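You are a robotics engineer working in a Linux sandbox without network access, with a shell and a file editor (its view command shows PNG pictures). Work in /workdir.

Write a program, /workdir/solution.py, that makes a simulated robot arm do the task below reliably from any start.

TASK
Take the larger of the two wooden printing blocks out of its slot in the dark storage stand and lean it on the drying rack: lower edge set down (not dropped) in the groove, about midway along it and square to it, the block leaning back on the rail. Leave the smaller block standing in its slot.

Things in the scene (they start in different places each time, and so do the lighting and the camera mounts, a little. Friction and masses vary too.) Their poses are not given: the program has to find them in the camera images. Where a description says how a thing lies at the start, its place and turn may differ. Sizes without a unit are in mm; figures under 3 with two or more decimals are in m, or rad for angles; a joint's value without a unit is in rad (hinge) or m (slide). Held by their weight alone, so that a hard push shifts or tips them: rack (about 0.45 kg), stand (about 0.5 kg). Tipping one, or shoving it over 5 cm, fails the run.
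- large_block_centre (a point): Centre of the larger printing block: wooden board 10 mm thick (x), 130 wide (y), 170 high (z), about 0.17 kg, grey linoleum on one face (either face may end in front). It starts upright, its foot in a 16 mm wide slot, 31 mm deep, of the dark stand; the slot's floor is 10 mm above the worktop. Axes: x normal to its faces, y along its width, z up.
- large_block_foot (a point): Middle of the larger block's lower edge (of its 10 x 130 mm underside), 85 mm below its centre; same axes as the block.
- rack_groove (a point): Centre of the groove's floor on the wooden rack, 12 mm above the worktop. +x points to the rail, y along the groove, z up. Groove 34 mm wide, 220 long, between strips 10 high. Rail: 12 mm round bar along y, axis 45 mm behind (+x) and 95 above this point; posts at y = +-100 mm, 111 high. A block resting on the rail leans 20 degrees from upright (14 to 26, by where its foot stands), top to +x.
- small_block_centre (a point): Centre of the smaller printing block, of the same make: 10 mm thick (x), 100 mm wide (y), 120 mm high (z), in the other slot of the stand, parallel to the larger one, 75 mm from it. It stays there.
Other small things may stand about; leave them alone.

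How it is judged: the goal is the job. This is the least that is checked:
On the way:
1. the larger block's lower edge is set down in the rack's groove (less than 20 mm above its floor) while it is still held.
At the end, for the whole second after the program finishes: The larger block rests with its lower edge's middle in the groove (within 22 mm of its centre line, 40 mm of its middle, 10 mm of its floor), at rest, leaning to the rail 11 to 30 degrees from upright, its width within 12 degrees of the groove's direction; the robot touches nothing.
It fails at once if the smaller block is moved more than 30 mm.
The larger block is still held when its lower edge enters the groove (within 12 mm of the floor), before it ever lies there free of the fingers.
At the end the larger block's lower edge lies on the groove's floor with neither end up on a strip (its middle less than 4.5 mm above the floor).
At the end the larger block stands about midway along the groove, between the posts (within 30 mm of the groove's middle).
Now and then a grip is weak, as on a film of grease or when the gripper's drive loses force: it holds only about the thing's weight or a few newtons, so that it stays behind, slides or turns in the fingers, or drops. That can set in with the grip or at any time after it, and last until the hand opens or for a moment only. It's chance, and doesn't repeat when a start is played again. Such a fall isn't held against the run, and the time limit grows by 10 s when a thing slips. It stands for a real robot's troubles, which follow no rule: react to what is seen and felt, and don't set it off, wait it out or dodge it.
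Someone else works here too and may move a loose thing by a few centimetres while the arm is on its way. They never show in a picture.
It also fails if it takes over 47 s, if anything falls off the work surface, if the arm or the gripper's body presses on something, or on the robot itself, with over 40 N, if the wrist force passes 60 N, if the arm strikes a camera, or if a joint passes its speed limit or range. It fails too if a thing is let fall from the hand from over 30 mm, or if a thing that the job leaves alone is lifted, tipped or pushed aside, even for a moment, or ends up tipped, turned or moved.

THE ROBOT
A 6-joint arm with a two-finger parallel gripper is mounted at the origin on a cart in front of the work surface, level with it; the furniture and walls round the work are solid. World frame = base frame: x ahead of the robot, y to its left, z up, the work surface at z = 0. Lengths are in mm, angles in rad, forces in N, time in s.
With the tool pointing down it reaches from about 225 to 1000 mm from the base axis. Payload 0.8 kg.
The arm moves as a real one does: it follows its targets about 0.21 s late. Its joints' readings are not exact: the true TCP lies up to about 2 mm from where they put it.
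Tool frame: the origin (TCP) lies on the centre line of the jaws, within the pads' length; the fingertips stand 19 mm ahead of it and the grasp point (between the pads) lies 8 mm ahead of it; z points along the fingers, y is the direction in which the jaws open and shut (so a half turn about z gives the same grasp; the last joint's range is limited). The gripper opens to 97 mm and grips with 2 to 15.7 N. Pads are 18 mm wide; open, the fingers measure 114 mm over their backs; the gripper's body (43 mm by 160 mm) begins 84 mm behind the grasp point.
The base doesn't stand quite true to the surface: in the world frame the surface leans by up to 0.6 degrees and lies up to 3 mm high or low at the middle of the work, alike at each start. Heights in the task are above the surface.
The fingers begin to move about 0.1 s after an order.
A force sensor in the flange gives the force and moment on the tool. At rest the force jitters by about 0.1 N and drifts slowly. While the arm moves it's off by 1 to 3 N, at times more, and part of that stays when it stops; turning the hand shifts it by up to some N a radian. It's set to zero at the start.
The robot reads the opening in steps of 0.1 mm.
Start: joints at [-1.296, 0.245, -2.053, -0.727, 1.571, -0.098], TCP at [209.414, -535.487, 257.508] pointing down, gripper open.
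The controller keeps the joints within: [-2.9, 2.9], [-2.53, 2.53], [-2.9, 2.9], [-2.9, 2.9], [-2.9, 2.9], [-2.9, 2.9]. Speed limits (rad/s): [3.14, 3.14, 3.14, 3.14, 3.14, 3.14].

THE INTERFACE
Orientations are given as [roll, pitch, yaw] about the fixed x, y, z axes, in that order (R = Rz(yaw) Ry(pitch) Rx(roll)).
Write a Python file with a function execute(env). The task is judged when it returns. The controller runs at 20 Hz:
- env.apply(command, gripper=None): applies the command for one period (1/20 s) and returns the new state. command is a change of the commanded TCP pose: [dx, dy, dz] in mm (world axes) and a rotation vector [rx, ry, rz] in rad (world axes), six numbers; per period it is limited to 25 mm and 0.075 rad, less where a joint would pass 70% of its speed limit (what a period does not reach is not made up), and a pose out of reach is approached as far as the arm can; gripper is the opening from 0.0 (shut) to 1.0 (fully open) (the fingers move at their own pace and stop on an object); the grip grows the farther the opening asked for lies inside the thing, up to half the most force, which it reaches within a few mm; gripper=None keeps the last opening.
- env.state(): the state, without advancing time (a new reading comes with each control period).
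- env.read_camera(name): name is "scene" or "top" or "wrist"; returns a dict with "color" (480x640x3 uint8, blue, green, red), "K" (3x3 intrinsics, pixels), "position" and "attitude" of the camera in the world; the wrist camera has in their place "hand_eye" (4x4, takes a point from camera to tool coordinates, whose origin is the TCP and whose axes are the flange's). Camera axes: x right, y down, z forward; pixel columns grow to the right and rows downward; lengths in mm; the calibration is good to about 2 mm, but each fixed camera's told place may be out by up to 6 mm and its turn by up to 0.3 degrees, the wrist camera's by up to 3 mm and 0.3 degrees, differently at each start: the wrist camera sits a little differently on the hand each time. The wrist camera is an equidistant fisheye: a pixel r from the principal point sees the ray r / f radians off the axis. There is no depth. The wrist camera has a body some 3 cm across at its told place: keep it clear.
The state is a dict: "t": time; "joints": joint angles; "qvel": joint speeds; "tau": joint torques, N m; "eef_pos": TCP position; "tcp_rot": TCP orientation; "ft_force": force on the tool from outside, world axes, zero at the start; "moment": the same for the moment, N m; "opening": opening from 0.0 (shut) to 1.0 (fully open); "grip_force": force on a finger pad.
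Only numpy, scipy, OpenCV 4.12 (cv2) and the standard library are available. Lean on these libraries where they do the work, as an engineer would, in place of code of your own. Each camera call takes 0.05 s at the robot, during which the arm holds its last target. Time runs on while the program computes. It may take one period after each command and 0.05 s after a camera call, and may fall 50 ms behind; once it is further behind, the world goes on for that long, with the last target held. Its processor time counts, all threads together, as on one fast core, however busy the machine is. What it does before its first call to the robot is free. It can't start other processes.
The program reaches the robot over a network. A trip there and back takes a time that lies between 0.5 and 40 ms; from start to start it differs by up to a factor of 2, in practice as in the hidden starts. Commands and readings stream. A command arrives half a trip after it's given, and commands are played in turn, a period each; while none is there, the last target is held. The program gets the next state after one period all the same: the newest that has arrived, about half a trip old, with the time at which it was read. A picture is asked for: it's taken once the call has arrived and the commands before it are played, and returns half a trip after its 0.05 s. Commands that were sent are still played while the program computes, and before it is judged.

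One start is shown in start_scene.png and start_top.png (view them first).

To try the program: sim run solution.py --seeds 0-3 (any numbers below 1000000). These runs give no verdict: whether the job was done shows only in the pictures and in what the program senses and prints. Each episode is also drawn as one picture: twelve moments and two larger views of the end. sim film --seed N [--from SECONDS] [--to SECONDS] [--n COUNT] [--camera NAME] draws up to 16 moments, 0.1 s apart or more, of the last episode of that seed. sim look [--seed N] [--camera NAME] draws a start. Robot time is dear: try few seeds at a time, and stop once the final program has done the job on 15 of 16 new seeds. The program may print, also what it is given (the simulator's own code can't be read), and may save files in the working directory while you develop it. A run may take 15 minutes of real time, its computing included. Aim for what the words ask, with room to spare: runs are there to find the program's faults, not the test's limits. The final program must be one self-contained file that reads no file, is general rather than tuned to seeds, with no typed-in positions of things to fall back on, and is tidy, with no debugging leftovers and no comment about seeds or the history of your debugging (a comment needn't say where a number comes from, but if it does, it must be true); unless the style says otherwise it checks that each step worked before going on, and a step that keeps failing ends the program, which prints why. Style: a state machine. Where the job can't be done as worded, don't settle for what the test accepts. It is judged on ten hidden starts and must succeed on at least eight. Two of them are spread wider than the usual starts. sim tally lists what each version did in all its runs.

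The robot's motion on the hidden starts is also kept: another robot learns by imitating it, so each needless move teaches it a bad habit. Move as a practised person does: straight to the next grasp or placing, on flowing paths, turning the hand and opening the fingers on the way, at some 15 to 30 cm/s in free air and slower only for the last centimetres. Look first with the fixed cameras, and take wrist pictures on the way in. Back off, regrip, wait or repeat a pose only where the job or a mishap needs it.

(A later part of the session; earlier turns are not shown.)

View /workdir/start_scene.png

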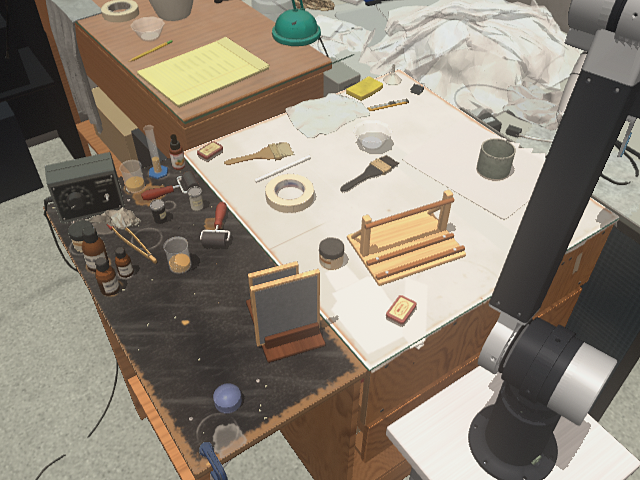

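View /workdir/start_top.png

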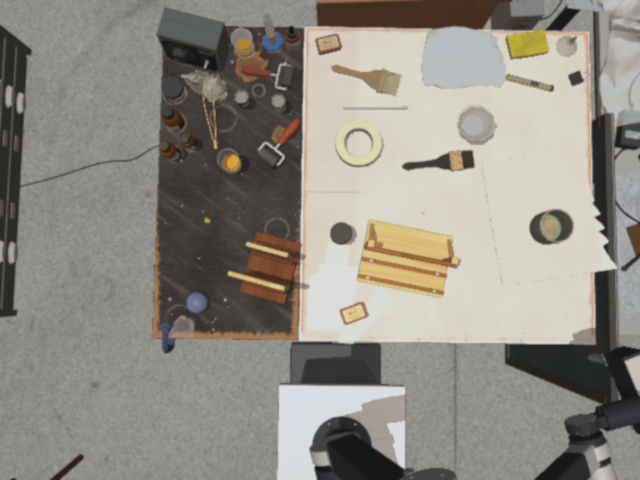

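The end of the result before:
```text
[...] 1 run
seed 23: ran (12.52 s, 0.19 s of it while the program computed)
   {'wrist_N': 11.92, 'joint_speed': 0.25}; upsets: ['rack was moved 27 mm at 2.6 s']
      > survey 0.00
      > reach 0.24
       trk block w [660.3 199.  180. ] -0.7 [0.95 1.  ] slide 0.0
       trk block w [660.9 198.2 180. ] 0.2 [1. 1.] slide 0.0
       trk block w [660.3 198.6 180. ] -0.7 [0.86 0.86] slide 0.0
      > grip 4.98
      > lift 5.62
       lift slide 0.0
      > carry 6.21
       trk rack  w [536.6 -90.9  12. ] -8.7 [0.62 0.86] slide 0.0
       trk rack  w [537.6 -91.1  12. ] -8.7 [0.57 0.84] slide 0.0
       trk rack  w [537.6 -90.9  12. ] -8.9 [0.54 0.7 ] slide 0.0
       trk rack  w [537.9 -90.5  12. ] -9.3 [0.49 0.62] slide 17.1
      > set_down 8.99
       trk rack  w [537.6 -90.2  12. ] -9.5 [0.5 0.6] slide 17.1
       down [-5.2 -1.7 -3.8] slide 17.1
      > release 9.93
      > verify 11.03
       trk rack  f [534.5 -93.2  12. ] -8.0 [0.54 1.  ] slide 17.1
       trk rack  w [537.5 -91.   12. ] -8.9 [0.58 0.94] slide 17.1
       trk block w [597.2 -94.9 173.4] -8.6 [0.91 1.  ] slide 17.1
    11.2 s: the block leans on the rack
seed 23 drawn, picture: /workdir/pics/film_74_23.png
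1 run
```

```bash
cd /workdir; awk 'length>120' solution.py; (sim run solution.py --seeds 106; sim run solution.py --seeds 200-215) | tee logs/final.txt | grep -v "printed:\|drawn" | sed 's/peaks (.*limit)://'
```

```bash
cd /workdir; sed -n '1,/^# -* motion/p' solution.py
```

```text
seed 106: ran (12.06 s, 0.2 s of it while the program computed)
   {'wrist_N': 12.99, 'joint_speed': 0.31}
    10.8 s: the block leans on the rack
1 run
seed 200: ran (12.57 s, 0.25 s of it while the program computed)
   {'wrist_N': 10.28, 'joint_speed': 0.36}
    11.3 s: the block leans on the rack
seed 201: ran (12.91 s, 0.26 s of it while the program computed)
   {'wrist_N': 14.63, 'joint_speed': 0.24}
    11.6 s: the block leans on the rack
seed 202: ran (12.66 s, 0.22 s of it while the program computed)
   {'wrist_N': 10.69, 'joint_speed': 0.34}
    11.3 s: the block leans on the rack
seed 203: ran (13.75 s, 0.3 s of it while the program computed)
   {'wrist_N': 12.73, 'joint_speed': 0.24}; upsets: ['rack was moved 23 mm at 9.1 s']
    12.4 s: the block leans on the rack
seed 204: ran (13.22 s, 0.21 s of it while the program computed)
   {'wrist_N': 14.39, 'joint_speed': 0.31}
    11.9 s: the block leans on the rack
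seed 205: ran (12.36 s, 0.21 s of it while the program computed)
   {'wrist_N': 12.73, 'joint_speed': 0.34}; upsets: ['rack was moved 21 mm at 7.5 s']
    11.0 s: the block leans on the rack
seed 206: ran (13.37 s, 0.28 s of it while the program computed)
   {'wrist_N': 10.56, 'joint_speed': 0.3}; upsets: ['rack was moved 22 mm at 9.0 s']
    12.1 s: the block leans on the rack
seed 207: ran (13.52 s, 0.17 s of it while the program computed)
   {'wrist_N': 2.54, 'joint_speed': 0.29}; upsets: ['rack was moved 16 mm at 8.2 s']
    12.2 s: the block leans on the rack
seed 208: ran (12.54 s, 0.23 s of it while the program computed)
   {'wrist_N': 13.06, 'joint_speed': 0.23}
    11.2 s: the block leans on the rack
seed 209: ran (12.09 s, 0.23 s of it while the program computed)
   {'wrist_N': 14.17, 'joint_speed': 0.37}
    10.8 s: the block leans on the rack
seed 210: ran (12.07 s, 0.19 s of it while the program computed)
   {'wrist_N': 13.16, 'joint_speed': 0.27}; upsets: ['rack was moved 23 mm at 7.0 s']
    10.8 s: the block leans on the rack
seed 211: ran (13.65 s, 0.2 s of it while the program computed)
   {'wrist_N': 15.59, 'joint_speed': 0.21}; upsets: ['rack was moved 22 mm at 8.9 s']
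    12.3 s: the block leans on the rack
seed 212: ran (11.29 s, 0.28 s of it while the program computed)
   {'wrist_N': 13.28, 'joint_speed': 0.26}
    10.0 s: the block leans on the rack
seed 213: ran (11.58 s, 0.17 s of it while the program computed)
   {'wrist_N': 11.03, 'joint_speed': 0.29}
    10.3 s: the block leans on the rack
seed 214: ran (12.78 s, 0.23 s of it while the program computed)
   {'wrist_N': 15.24, 'joint_speed': 0.28}; upsets: ['rack was moved 24 mm at 7.8 s']
    11.5 s: the block leans on the rack
seed 215: ran (13.42 s, 0.17 s of it while the program computed)
   {'wrist_N': 16.05, 'joint_speed': 0.29}; upsets: ['rack was moved 25 mm at 8.4 s']
    12.1 s: the block leans on the rack
16 run
```

```text
"""Lean the larger printing block on the drying rack.

A state machine: survey -> reach -> grip -> lift -> carry -> set_down -> release -> verify,
with put_back, regrip, realign, find_rack and relocate for mishaps.  Things are found by fitting
edge models, first to the fixed cameras' pictures, then to wrist pictures taken on the way in.

Poses are 4x4 matrices; lengths in mm, angles in rad, forces in N, time in s.
The block's frame is at the middle of its top edge, the rack's at the groove's centre.
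"""
from collections import Counter, deque, namedtuple
from itertools import product

import cv2
import numpy as np
from scipy.optimize import brentq, least_squares
from scipy.spatial.transform import Rotation, Slerp

cv2.setNumThreads(1)

# The things
THICKNESS, WIDTH, HEIGHT = 10.0, 130.0, 170.0
BLOCK_EXTENTS = (-THICKNESS / 2, THICKNESS / 2), (-WIDTH / 2, WIDTH / 2), (-HEIGHT, 0)
SMALL_HEIGHT, SLOT_SPACING, SLOT_FLOOR = 120.0, 75.0, 10.0
GROOVE_FLOOR, STRIP_X, STRIP_SIZE = 12.0, 22.0, 10.0
RAIL_X, RAIL_Z, RAIL_RADIUS = 45.0, 95.0, 6.0
RACK_FRONT, RACK_BACK, RACK_HALF_LENGTH = -34.0, 123.0, 110.0
WORK_CENTRE, WORK_HALF_SIZE = (520.0, 0.0), (280.0, 480.0)  # the region searched

# The robot
PERIOD, PICTURE_TIME = 0.05, 0.05
FULL_OPENING, FINGERTIP = 97.0, 19.0
WRIST_RANGE = 2.7  # the part of the last joint's range that plans may use

# The motion
GRASP_DEPTH = 22.0  # TCP below the block's top edge
REACH_OPENING, RELEASE_OPENING = 58.0, 38.0
SLOT_CLEAR = 55.0  # the straight lift out of the slot
CARRY_HEIGHT = 155.0  # foot above the groove: clears the smaller block and the posts
ENTRY_LEAN = np.radians(16)  # keeps the block off the rail until its foot is down
FEEL_HEIGHT = 12.0  # the floor is felt for from this far above it
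CRUISE_SPEED, SLOT_SPEED, FEEL_SPEED = 280.0, 75.0, 20.0
ACCELERATION, TURN_RATE = 600.0, 1.0
FIRM_GRIP, TOUCH_FORCE, BUMP_FORCE = 5.0, 1.6, 6.0
SLIP_LIMIT = 4.0
MAX_VISITS = 4

UP = np.array([0.0, 0.0, 1.0])


class Failure(Exception):
    """The job cannot be finished; the message says why."""


# ---------------------------------------------------------------- geometry

def pose(position=(0, 0, 0), rotvec=(0, 0, 0)):
    matrix = np.eye(4)
    matrix[:3, :3] = Rotation.from_rotvec(rotvec).as_matrix()
    matrix[:3, 3] = position
    return matrix


def pose_rpy(position, rpy):
    return pose(position, Rotation.from_euler("xyz", rpy).as_rotvec())


def transform(matrix, points):
    return points @ matrix[:3, :3].T + matrix[:3, 3]


def relative(base, frame):
    """The frame in the base's coordinates."""
    return np.linalg.solve(base, frame)


def difference(start, end):
    """Shift and rotation vector, in world axes, that take start to end."""
    turn = Rotation.from_matrix(end[:3, :3] @ start[:3, :3].T).as_rotvec()
    return np.r_[end[:3, 3] - start[:3, 3], turn]


def displaced(frame, change):
    """The frame after a shift and a rotation about its own origin, in world axes."""
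    result = pose(frame[:3, 3] + change[:3], change[3:])
    result[:3, :3] = result[:3, :3] @ frame[:3, :3]
    return result


def yaw_of(frame):
    return np.arctan2(-frame[0, 1], frame[1, 1])


def wrap(angle, period=2 * np.pi):
    return (angle + period / 2) % period - period / 2


def resting_lean(foot_x):
    """Lean of a block on the rail with its foot at foot_x from the groove's centre line."""
    def gap(lean):
        height = RAIL_Z - THICKNESS / 2 * np.sin(lean)
        return (RAIL_X - foot_x) * np.cos(lean) - height * np.sin(lean) - RAIL_RADIUS - THICKNESS / 2
    return brentq(gap, -0.5, 1.0)


HALF_TURN = pose(rotvec=(0, 0, np.pi))
GRASP = pose_rpy((0, 0, -GRASP_DEPTH), (np.pi, 0, -np.pi / 2))  # the tool in the block's frame
HELD = np.linalg.inv(GRASP)  # the block in the tool's frame
LEANING = pose(rotvec=(0, resting_lean(0), 0)) @ pose((HEIGHT + 2) * UP)  # the placed block in the rack's frame


# ---------------------------------------------------------------- vision

# Colour features: any wood, red-brown wood, pale wood, and "not a blue pad".
WOOD, RED, PALE, NOT_PAD = range(4)

# Points on an object's edges.  Going outward over an edge, its feature falls.
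# An edge whose side faces the camera is seen `drop` lower, at the foot of that side.
Edges = namedtuple("Edges", "point outward along drop feature")


def edges(lines):
    rows = []
    for start, end, count, outward, drop, feature in lines:
        along = np.subtract(end, start) / np.linalg.norm(np.subtract(end, start))
        rows += [(point, outward, along, drop, feature) for point in np.linspace(start, end, count)]
    return Edges(*map(np.array, zip(*rows)))


def bar(x, z, width, ends, count, feature, drop=0.0):
    """The two long edges of a bar that runs along y."""
    return [((x + s * width / 2, ends[0], z), (x + s * width / 2, ends[1], z), count, (s, 0, 0), drop, feature)
            for s in (-1, 1)]


def bar_ends(xs, half_length, count, feature, drop=0.0):
    return [((xs[0], s * half_length, 0), (xs[1], s * half_length, 0), count, (0, s, 0), drop, feature)
            for s in (-1, 1)]


TOP_FACE = bar(0, 0, THICKNESS, (-60, 60), 10, PALE) + bar_ends((-2, 2), WIDTH / 2, 4, PALE)
SMALL_TOP_FACE = bar(SLOT_SPACING, SMALL_HEIGHT - HEIGHT, THICKNESS, (-25, 25), 4, PALE)  # its middle only
BLOCK, SMALL_BLOCK, BOTH_BLOCKS = edges(TOP_FACE), edges(SMALL_TOP_FACE), edges(TOP_FACE + SMALL_TOP_FACE)
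BETWEEN_PADS = edges(bar(0, 0, THICKNESS, (-14, 0), 12, NOT_PAD))
RACK = edges(
    bar(-STRIP_X, STRIP_SIZE, STRIP_SIZE, (-98, 98), 7, RED, STRIP_SIZE)
    + bar(STRIP_X, STRIP_SIZE, STRIP_SIZE, (-98, 98), 7, RED, STRIP_SIZE)
    + bar(RAIL_X, RAIL_Z, 2 * RAIL_RADIUS, (-80, 80), 9, RED)
    + bar((RACK_FRONT + RACK_BACK) / 2, 0, RACK_BACK - RACK_FRONT, (-95, 95), 8, WOOD, GROOVE_FLOOR)
    + bar_ends((RACK_FRONT + 8, RACK_BACK - 8), RACK_HALF_LENGTH, 12, WOOD, GROOVE_FLOOR))

# How freely a fit may change x, y, z, roll, pitch and yaw.
LEVEL = np.array([10, 10, 0, 0, 0, 0.2])
ACROSS = np.array([10, 0, 0, 0, 0, 0])
UPWARD = np.array([0, 0, 100, 0, 0, 0])

# How far a tracked thing is looked for: across, along, and turned (degrees).
ANYWHERE_NEAR, ALONG_RAIL = (65, 65, 24), (7, 65, 4)


class View:
    """A picture as colour features, and the camera that took it."""

    def __init__(self, picture, wrist_camera=None):
        self.fisheye = wrist_camera is not None
        self.camera = wrist_camera if self.fisheye else pose_rpy(picture["position"], picture["attitude"])
        self.focal, self.centre = picture["K"][0, 0], picture["K"][:2, 2]
        blue, green, red = cv2.split(picture["color"].astype(np.float32) + 10)
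        yellowness, redness = cv2.log(green / blue), cv2.log(red / green)  # hardly changed by shadows
        # Each feature is scaled so that a clear edge is a step of 1 or more.
        self.features = cv2.merge([yellowness / 0.15, redness / 0.1,
                                   (yellowness - 0.6 * redness) / 0.12 + (green - blue) / 25,
                                   np.clip(redness, -0.35, -0.05) / 0.1])

    def pixels(self, rays):
        depth = rays[..., 2:]
        if self.fisheye:
            off_axis = np.hypot(rays[..., :1], rays[..., 1:2]) + 1e-9
            depth = off_axis / np.arctan2(off_axis, depth)
        return (self.focal * rays[..., :2] / depth + self.centre).astype(np.float32)

    def sample(self, points):
        """The features at a 2-D array of world points; NaN where they cannot be seen."""
        where = self.pixels(transform(np.linalg.inv(self.camera), points))
        return cv2.remap(self.features, where, None, cv2.INTER_LINEAR, borderValue=(np.nan,) * 4)

    def hide(self, frame, *extents):
        """Blank out what lies behind a box, given by its x, y and z extents in the frame."""
        corners = transform(relative(self.camera, frame), np.array(list(product(*extents))))
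        hull = cv2.convexHull((corners[:, :2] / corners[:, 2:]).astype(np.float32))[:, 0]
        outline = np.linspace(hull, np.roll(hull, -1, 0), 12, axis=1).reshape(-1, 2)
        polygon = self.pixels(np.c_[outline, np.ones(len(outline))])
        cv2.fillPoly(self.features, [polygon.astype(np.int32)], (np.nan,) * 4)


def search(view, model, centre, half_size, yaws, step, count):
    """The best few poses of the model on a grid in the x-y plane of the frame `centre`."""
    margin = np.hypot(*model.point[:, :2].T).max() + 10
    reach = np.ceil((np.array(half_size) + margin) / step).astype(int)
    x, y = step * np.mgrid[-reach[0]:reach[0] + 1, -reach[1]:reach[1] + 1]
    heights, layer = np.unique(model.point[:, 2] - model.drop / 2, return_inverse=True)
    plans = np.stack([view.sample(transform(centre, np.dstack([x, y, np.full(x.shape, z)]))) for z in heights])

    def offsets(side):  # into the flattened plans, for each yaw and edge point
        px, py, _ = (model.point + 4 * side * model.outward).T / step
        turned = np.outer(np.exp(1j * yaws), px + 1j * py).round()
        return (((layer * x.shape[0] + turned.real) * x.shape[1] + turned.imag) * 4 + model.feature).astype(int)

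    inside, outside, values = offsets(-1), offsets(1), plans.ravel()
    wooden = plans[np.argmin(abs(heights)), ..., WOOD]
    allowed = (abs(x) <= half_size[0]) & (abs(y) <= half_size[1])
    if allowed.sum() > 5000:  # in a wide search, start only from the more wood-coloured cells
        allowed &= wooden > np.nanpercentile(wooden[allowed], 75)
    cell, turn = (a.ravel() for a in np.meshgrid(np.flatnonzero(allowed), np.arange(len(yaws))))
    score = np.zeros(len(cell), np.float32)
    for done, k in enumerate(np.random.default_rng(0).permutation(len(layer)), 1):
        fall = values[4 * cell + inside[turn, k]] - values[4 * cell + outside[turn, k]]
        score += np.nan_to_num(np.clip(fall, -1, 1), copy=False)
        if done % 6 == 0 and len(score) > 3000:  # drop the poses that are far behind
            kept = np.argpartition(-score, len(score) // 3)[:len(score) // 3]
            cell, turn, score = cell[kept], turn[kept], score[kept]
    found = []
    while len(found) < count and np.isfinite(score).any():
        best = np.argmax(score)
        bx, by = x.flat[cell[best]], y.flat[cell[best]]
        found.append(centre @ pose((bx, by, 0), yaws[turn[best]] * UP))
        score[np.hypot(x.flat[cell] - bx, y.flat[cell] - by) < 15] = -np.inf
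    return found


def profiles(view, model, frame, offsets):
    """Each edge point's feature at offsets across its edge; also the points and the camera's place."""
    eye = relative(frame, view.camera)[:3, 3]
    facing = ((eye - model.point) * model.outward).sum(1) > 0
    points = model.point - np.outer(facing * model.drop, UP)
    values = view.sample(transform(frame, points[:, None] + offsets[:, None] * model.outward[:, None]))
    return values[np.arange(len(points)), :, model.feature], points, eye


def support(view, model, frame):
    """The share of the model's edge points that the picture confirms, and the share in sight."""
    inside, outside = profiles(view, model, frame, np.array([-3.0, 3.0]))[0].T
    fall = np.clip(inside - outside, -1, 1)
    return np.nansum(fall) / len(fall), np.isfinite(fall).mean()


def refine(view, model, frame, freedom, spans=(6, 3)):
    """Move the frame so that the model's edges lie on the picture's, looked for within each span in turn."""
    for span in spans:
        offsets = np.arange(-span - 1.5, span + 1.6, 0.5)
        values, points, eye = profiles(view, model, frame, offsets)
        fall = np.nan_to_num(values[:, :-6] - values[:, 6:])
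        peak = fall.max(1, keepdims=True)
        near_peak = abs(np.arange(fall.shape[1]) - fall.argmax(1)[:, None]) <= 6
        weight = np.maximum(fall - 0.6 * peak, 0) * near_peak + 1e-9
        shift = model.outward * (weight @ offsets[3:-3] / weight.sum(1))[:, None]
        # Each edge point must lie in the plane through the camera and the edge as seen.
        normal = np.cross(points + shift - eye, model.along)
        normal /= np.linalg.norm(normal, axis=1, keepdims=True)
        clear = peak[:, 0] > 0.4
        a = np.vstack([np.c_[normal, np.cross(points, normal)][clear] * freedom, 0.5 * np.eye(6)])
        b = np.r_[(normal * shift).sum(1)[clear], np.zeros(6)]
        fit = least_squares(lambda v: a @ v - b, np.zeros(6), lambda v: a.copy(),
                            loss="soft_l1", f_scale=0.5, ftol=1e-3)
        frame = frame @ pose(*np.split(fit.x * freedom, 2))
    return frame


def find(views, model, height):
    """Search the whole work area in each view in turn for a pose that the other view bears out."""
    rated = [(0.0, None)]
    for view, other in (views, views[::-1]):
        for guess in search(view, model, pose((*WORK_CENTRE, height)), WORK_HALF_SIZE,
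                            np.radians(np.arange(0, 360, 5)), 4.0, 4):
            frame = refine(view, model, guess, LEVEL)
            there = refine(other, model, frame, LEVEL, (16, 6, 3))  # the cameras disagree by a centimetre
            rated.append(((support(view, model, frame)[0] + support(other, model, there)[0]) / 2, frame))
        score, frame = max(rated, key=lambda entry: entry[0])
        if score > 0.75:
            break
    return frame if score > 0.35 else None  # a good fit in one view will do if the other is blocked


def track(view, model, frame, least_match, least_in_sight=0.45, leeway=ANYWHERE_NEAR):
    """The pose of a thing that was last at the frame and may have been moved since, or None."""
    def fitted(guess):
        guess = refine(view, model, guess, LEVEL)
        return (*support(view, model, guess), guess)

    if support(view, model, frame)[1] < least_in_sight:
        return None
    confirmed, in_sight, best = fitted(frame)
    if confirmed < 0.92 * in_sight:
        yaws = np.radians(np.arange(-leeway[2], leeway[2] + 1, 4))
        moved = fitted(search(view, model, frame, leeway[:2], yaws, 3.0, 1)[0])
        if moved[0] > confirmed + 0.04:
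            confirmed, in_sight, best = moved
    if np.linalg.norm((best - frame)[:3, 3]) > 15:  # a move needs better evidence than staying put
        least_match += 0.1
    return best if confirmed >= least_match * max(in_sight, 0.5) else None


# ---------------------------------------------------------------- motion
```

```bash
cd /workdir; python3 - <<'E'
import re,cv2,numpy as np
F=re.findall(r"seed (2\d\d) drawn, picture: (\S+)",open("logs/final.txt").read())
A=[];B=[]
for s,f in F:
    im=cv2.imread(f)
    a=cv2.resize(im[450+50:450+200,900+60:900+260],(480,360),interpolation=cv2.INTER_CUBIC)
    b=cv2.resize(im[790:1000,170:450],(480,360),interpolation=cv2.INTER_CUBIC)
    for x,L in((a,A),(b,B)): cv2.putText(x,s,(5,28),0,1,(0,0,255),2); L.append(x)
for n,L in(("m",A),("m2",B)): cv2.imwrite(f"pics/{n}.png",np.vstack([np.hstack(L[i:i+4]) for i in range(0,16,4)]))
print(len(F))
E
sim tally; grep -n "DBG\|seed\|open(" solution.py
```

View /workdir/pics/m.png

View /workdir/pics/m2.png

```text
16
versions 1-10: 56 runs
version 11, dev/_run.py: 1 runs, on seeds 0; peak wrist force 13 N, highest fall 0 mm, largest shift of a thing to be left alone 2 mm
version 12, dev/_run.py: 1 runs, on seeds 2; peak wrist force 45 N, highest fall 0 mm, largest shift of a thing to be left alone 9 mm
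version 13, dev/_run.py: 1 runs, on seeds 10; peak wrist force 11 N, highest fall 0 mm, largest shift of a thing to be left alone 4 mm
version 14, dev/_run.py: 1 runs, on seeds 15; peak wrist force 13 N, highest fall 0 mm, largest shift of a thing to be left alone 3 mm
version 15, dev/_run.py: 1 runs, on seeds 2; peak wrist force 45 N, highest fall 0 mm, largest shift of a thing to be left alone 2 mm
version 16, dev/_run.py: 1 runs, on seeds 3; peak wrist force 5 N, highest fall 20 mm, largest shift of a thing to be left alone 2 mm
version 17, dev/_run.py: 1 runs, on seeds 5; peak wrist force 5 N, highest fall 133 mm, largest shift of a thing to be left alone 19 mm
version 18, solution.py: 8 runs, on seeds 100-107; peak wrist force 15 N, highest fall 0 mm, largest shift of a thing to be left alone 3 mm
version 19, dev/_run.py: 1 runs, on seeds 106; peak wrist force 1 N, highest fall 0 mm, largest shift of a thing to be left alone 0 mm
version 20, dev/_run.py: 1 runs, on seeds 106; peak wrist force 13 N, highest fall 0 mm, largest shift of a thing to be left alone 20 mm
version 21, dev/_run.py: 1 runs, on seeds 23; peak wrist force 12 N, highest fall 8 mm, largest shift of a thing to be left alone 1 mm
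version 22, solution.py as it stands: 17 runs, on seeds 106,200-215; peak wrist force 16 N, highest fall 0 mm, largest shift of a thing to be left alone 4 mm
360:    def open(self, opening):
737:        robot.open(RELEASE_OPENING)
758:        self.robot.open(RELEASE_OPENING)
783:        robot.open(REACH_OPENING)
```

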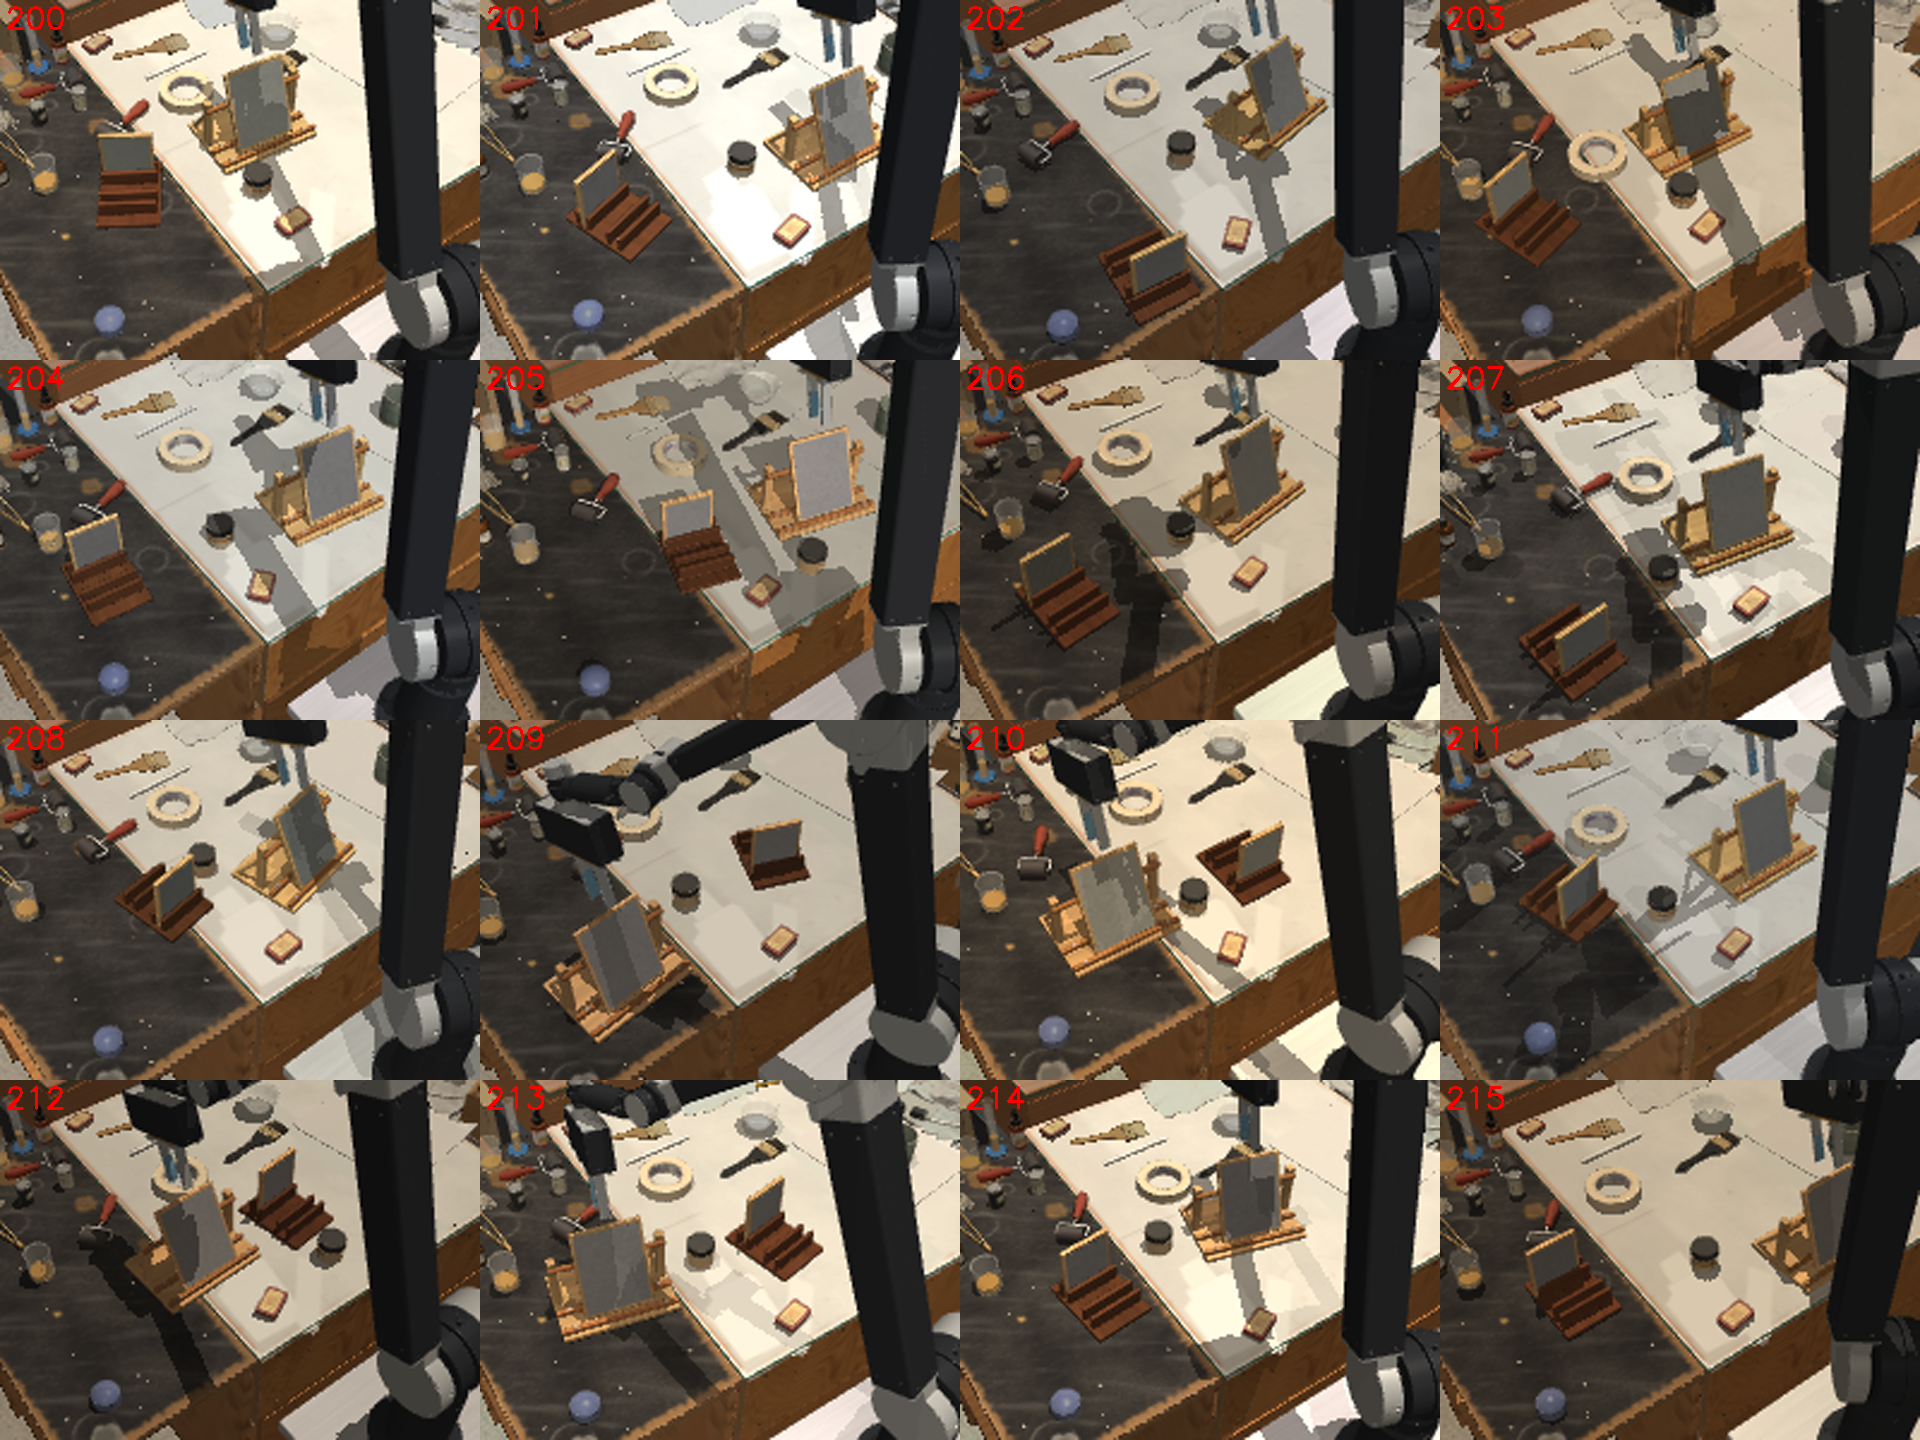

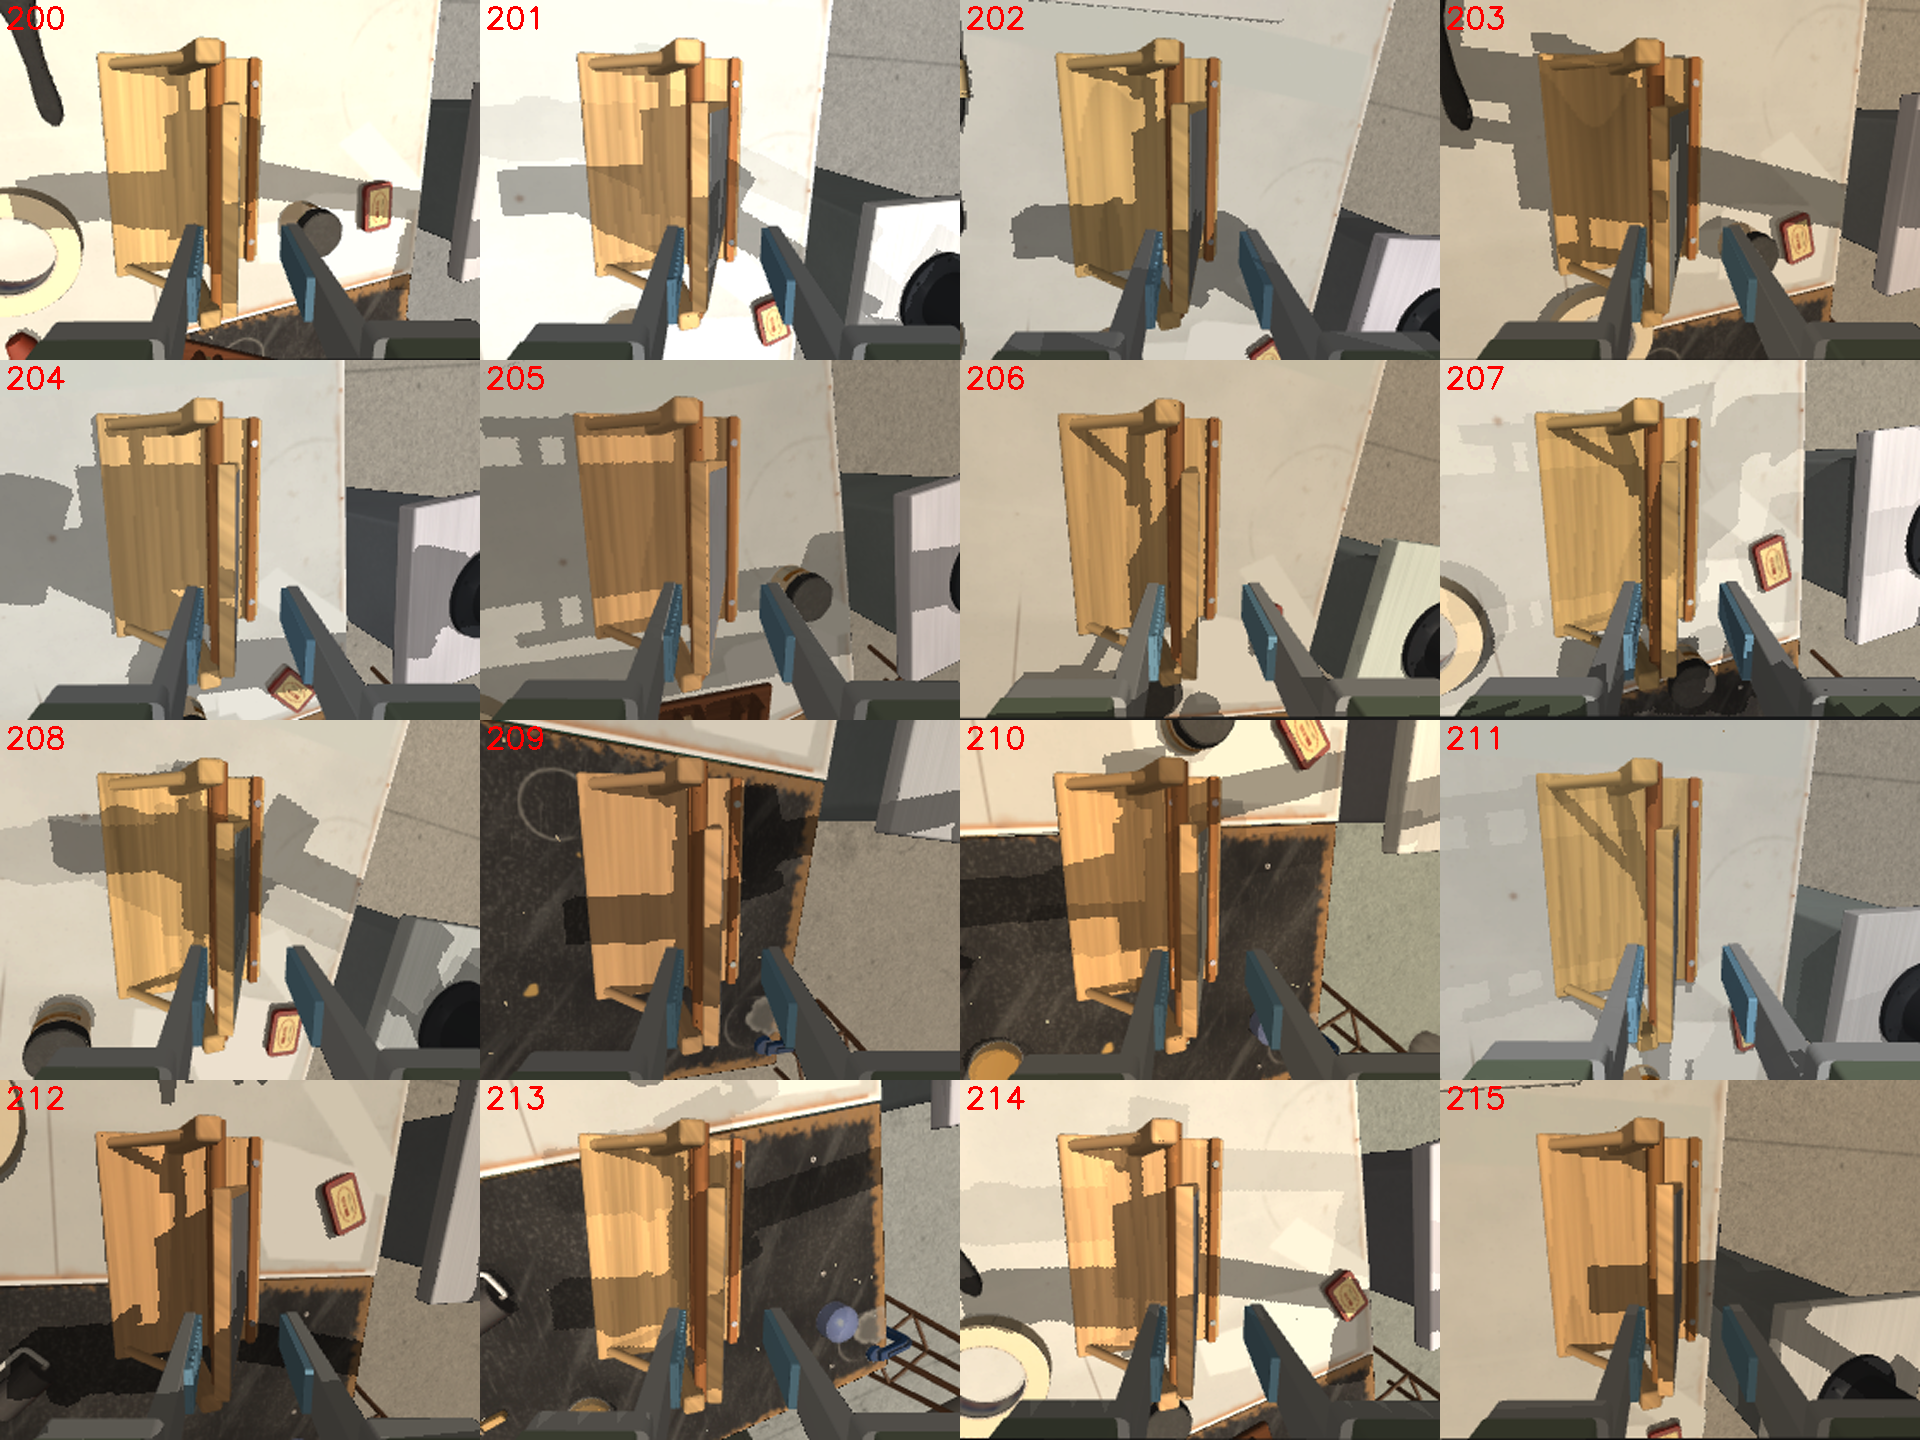

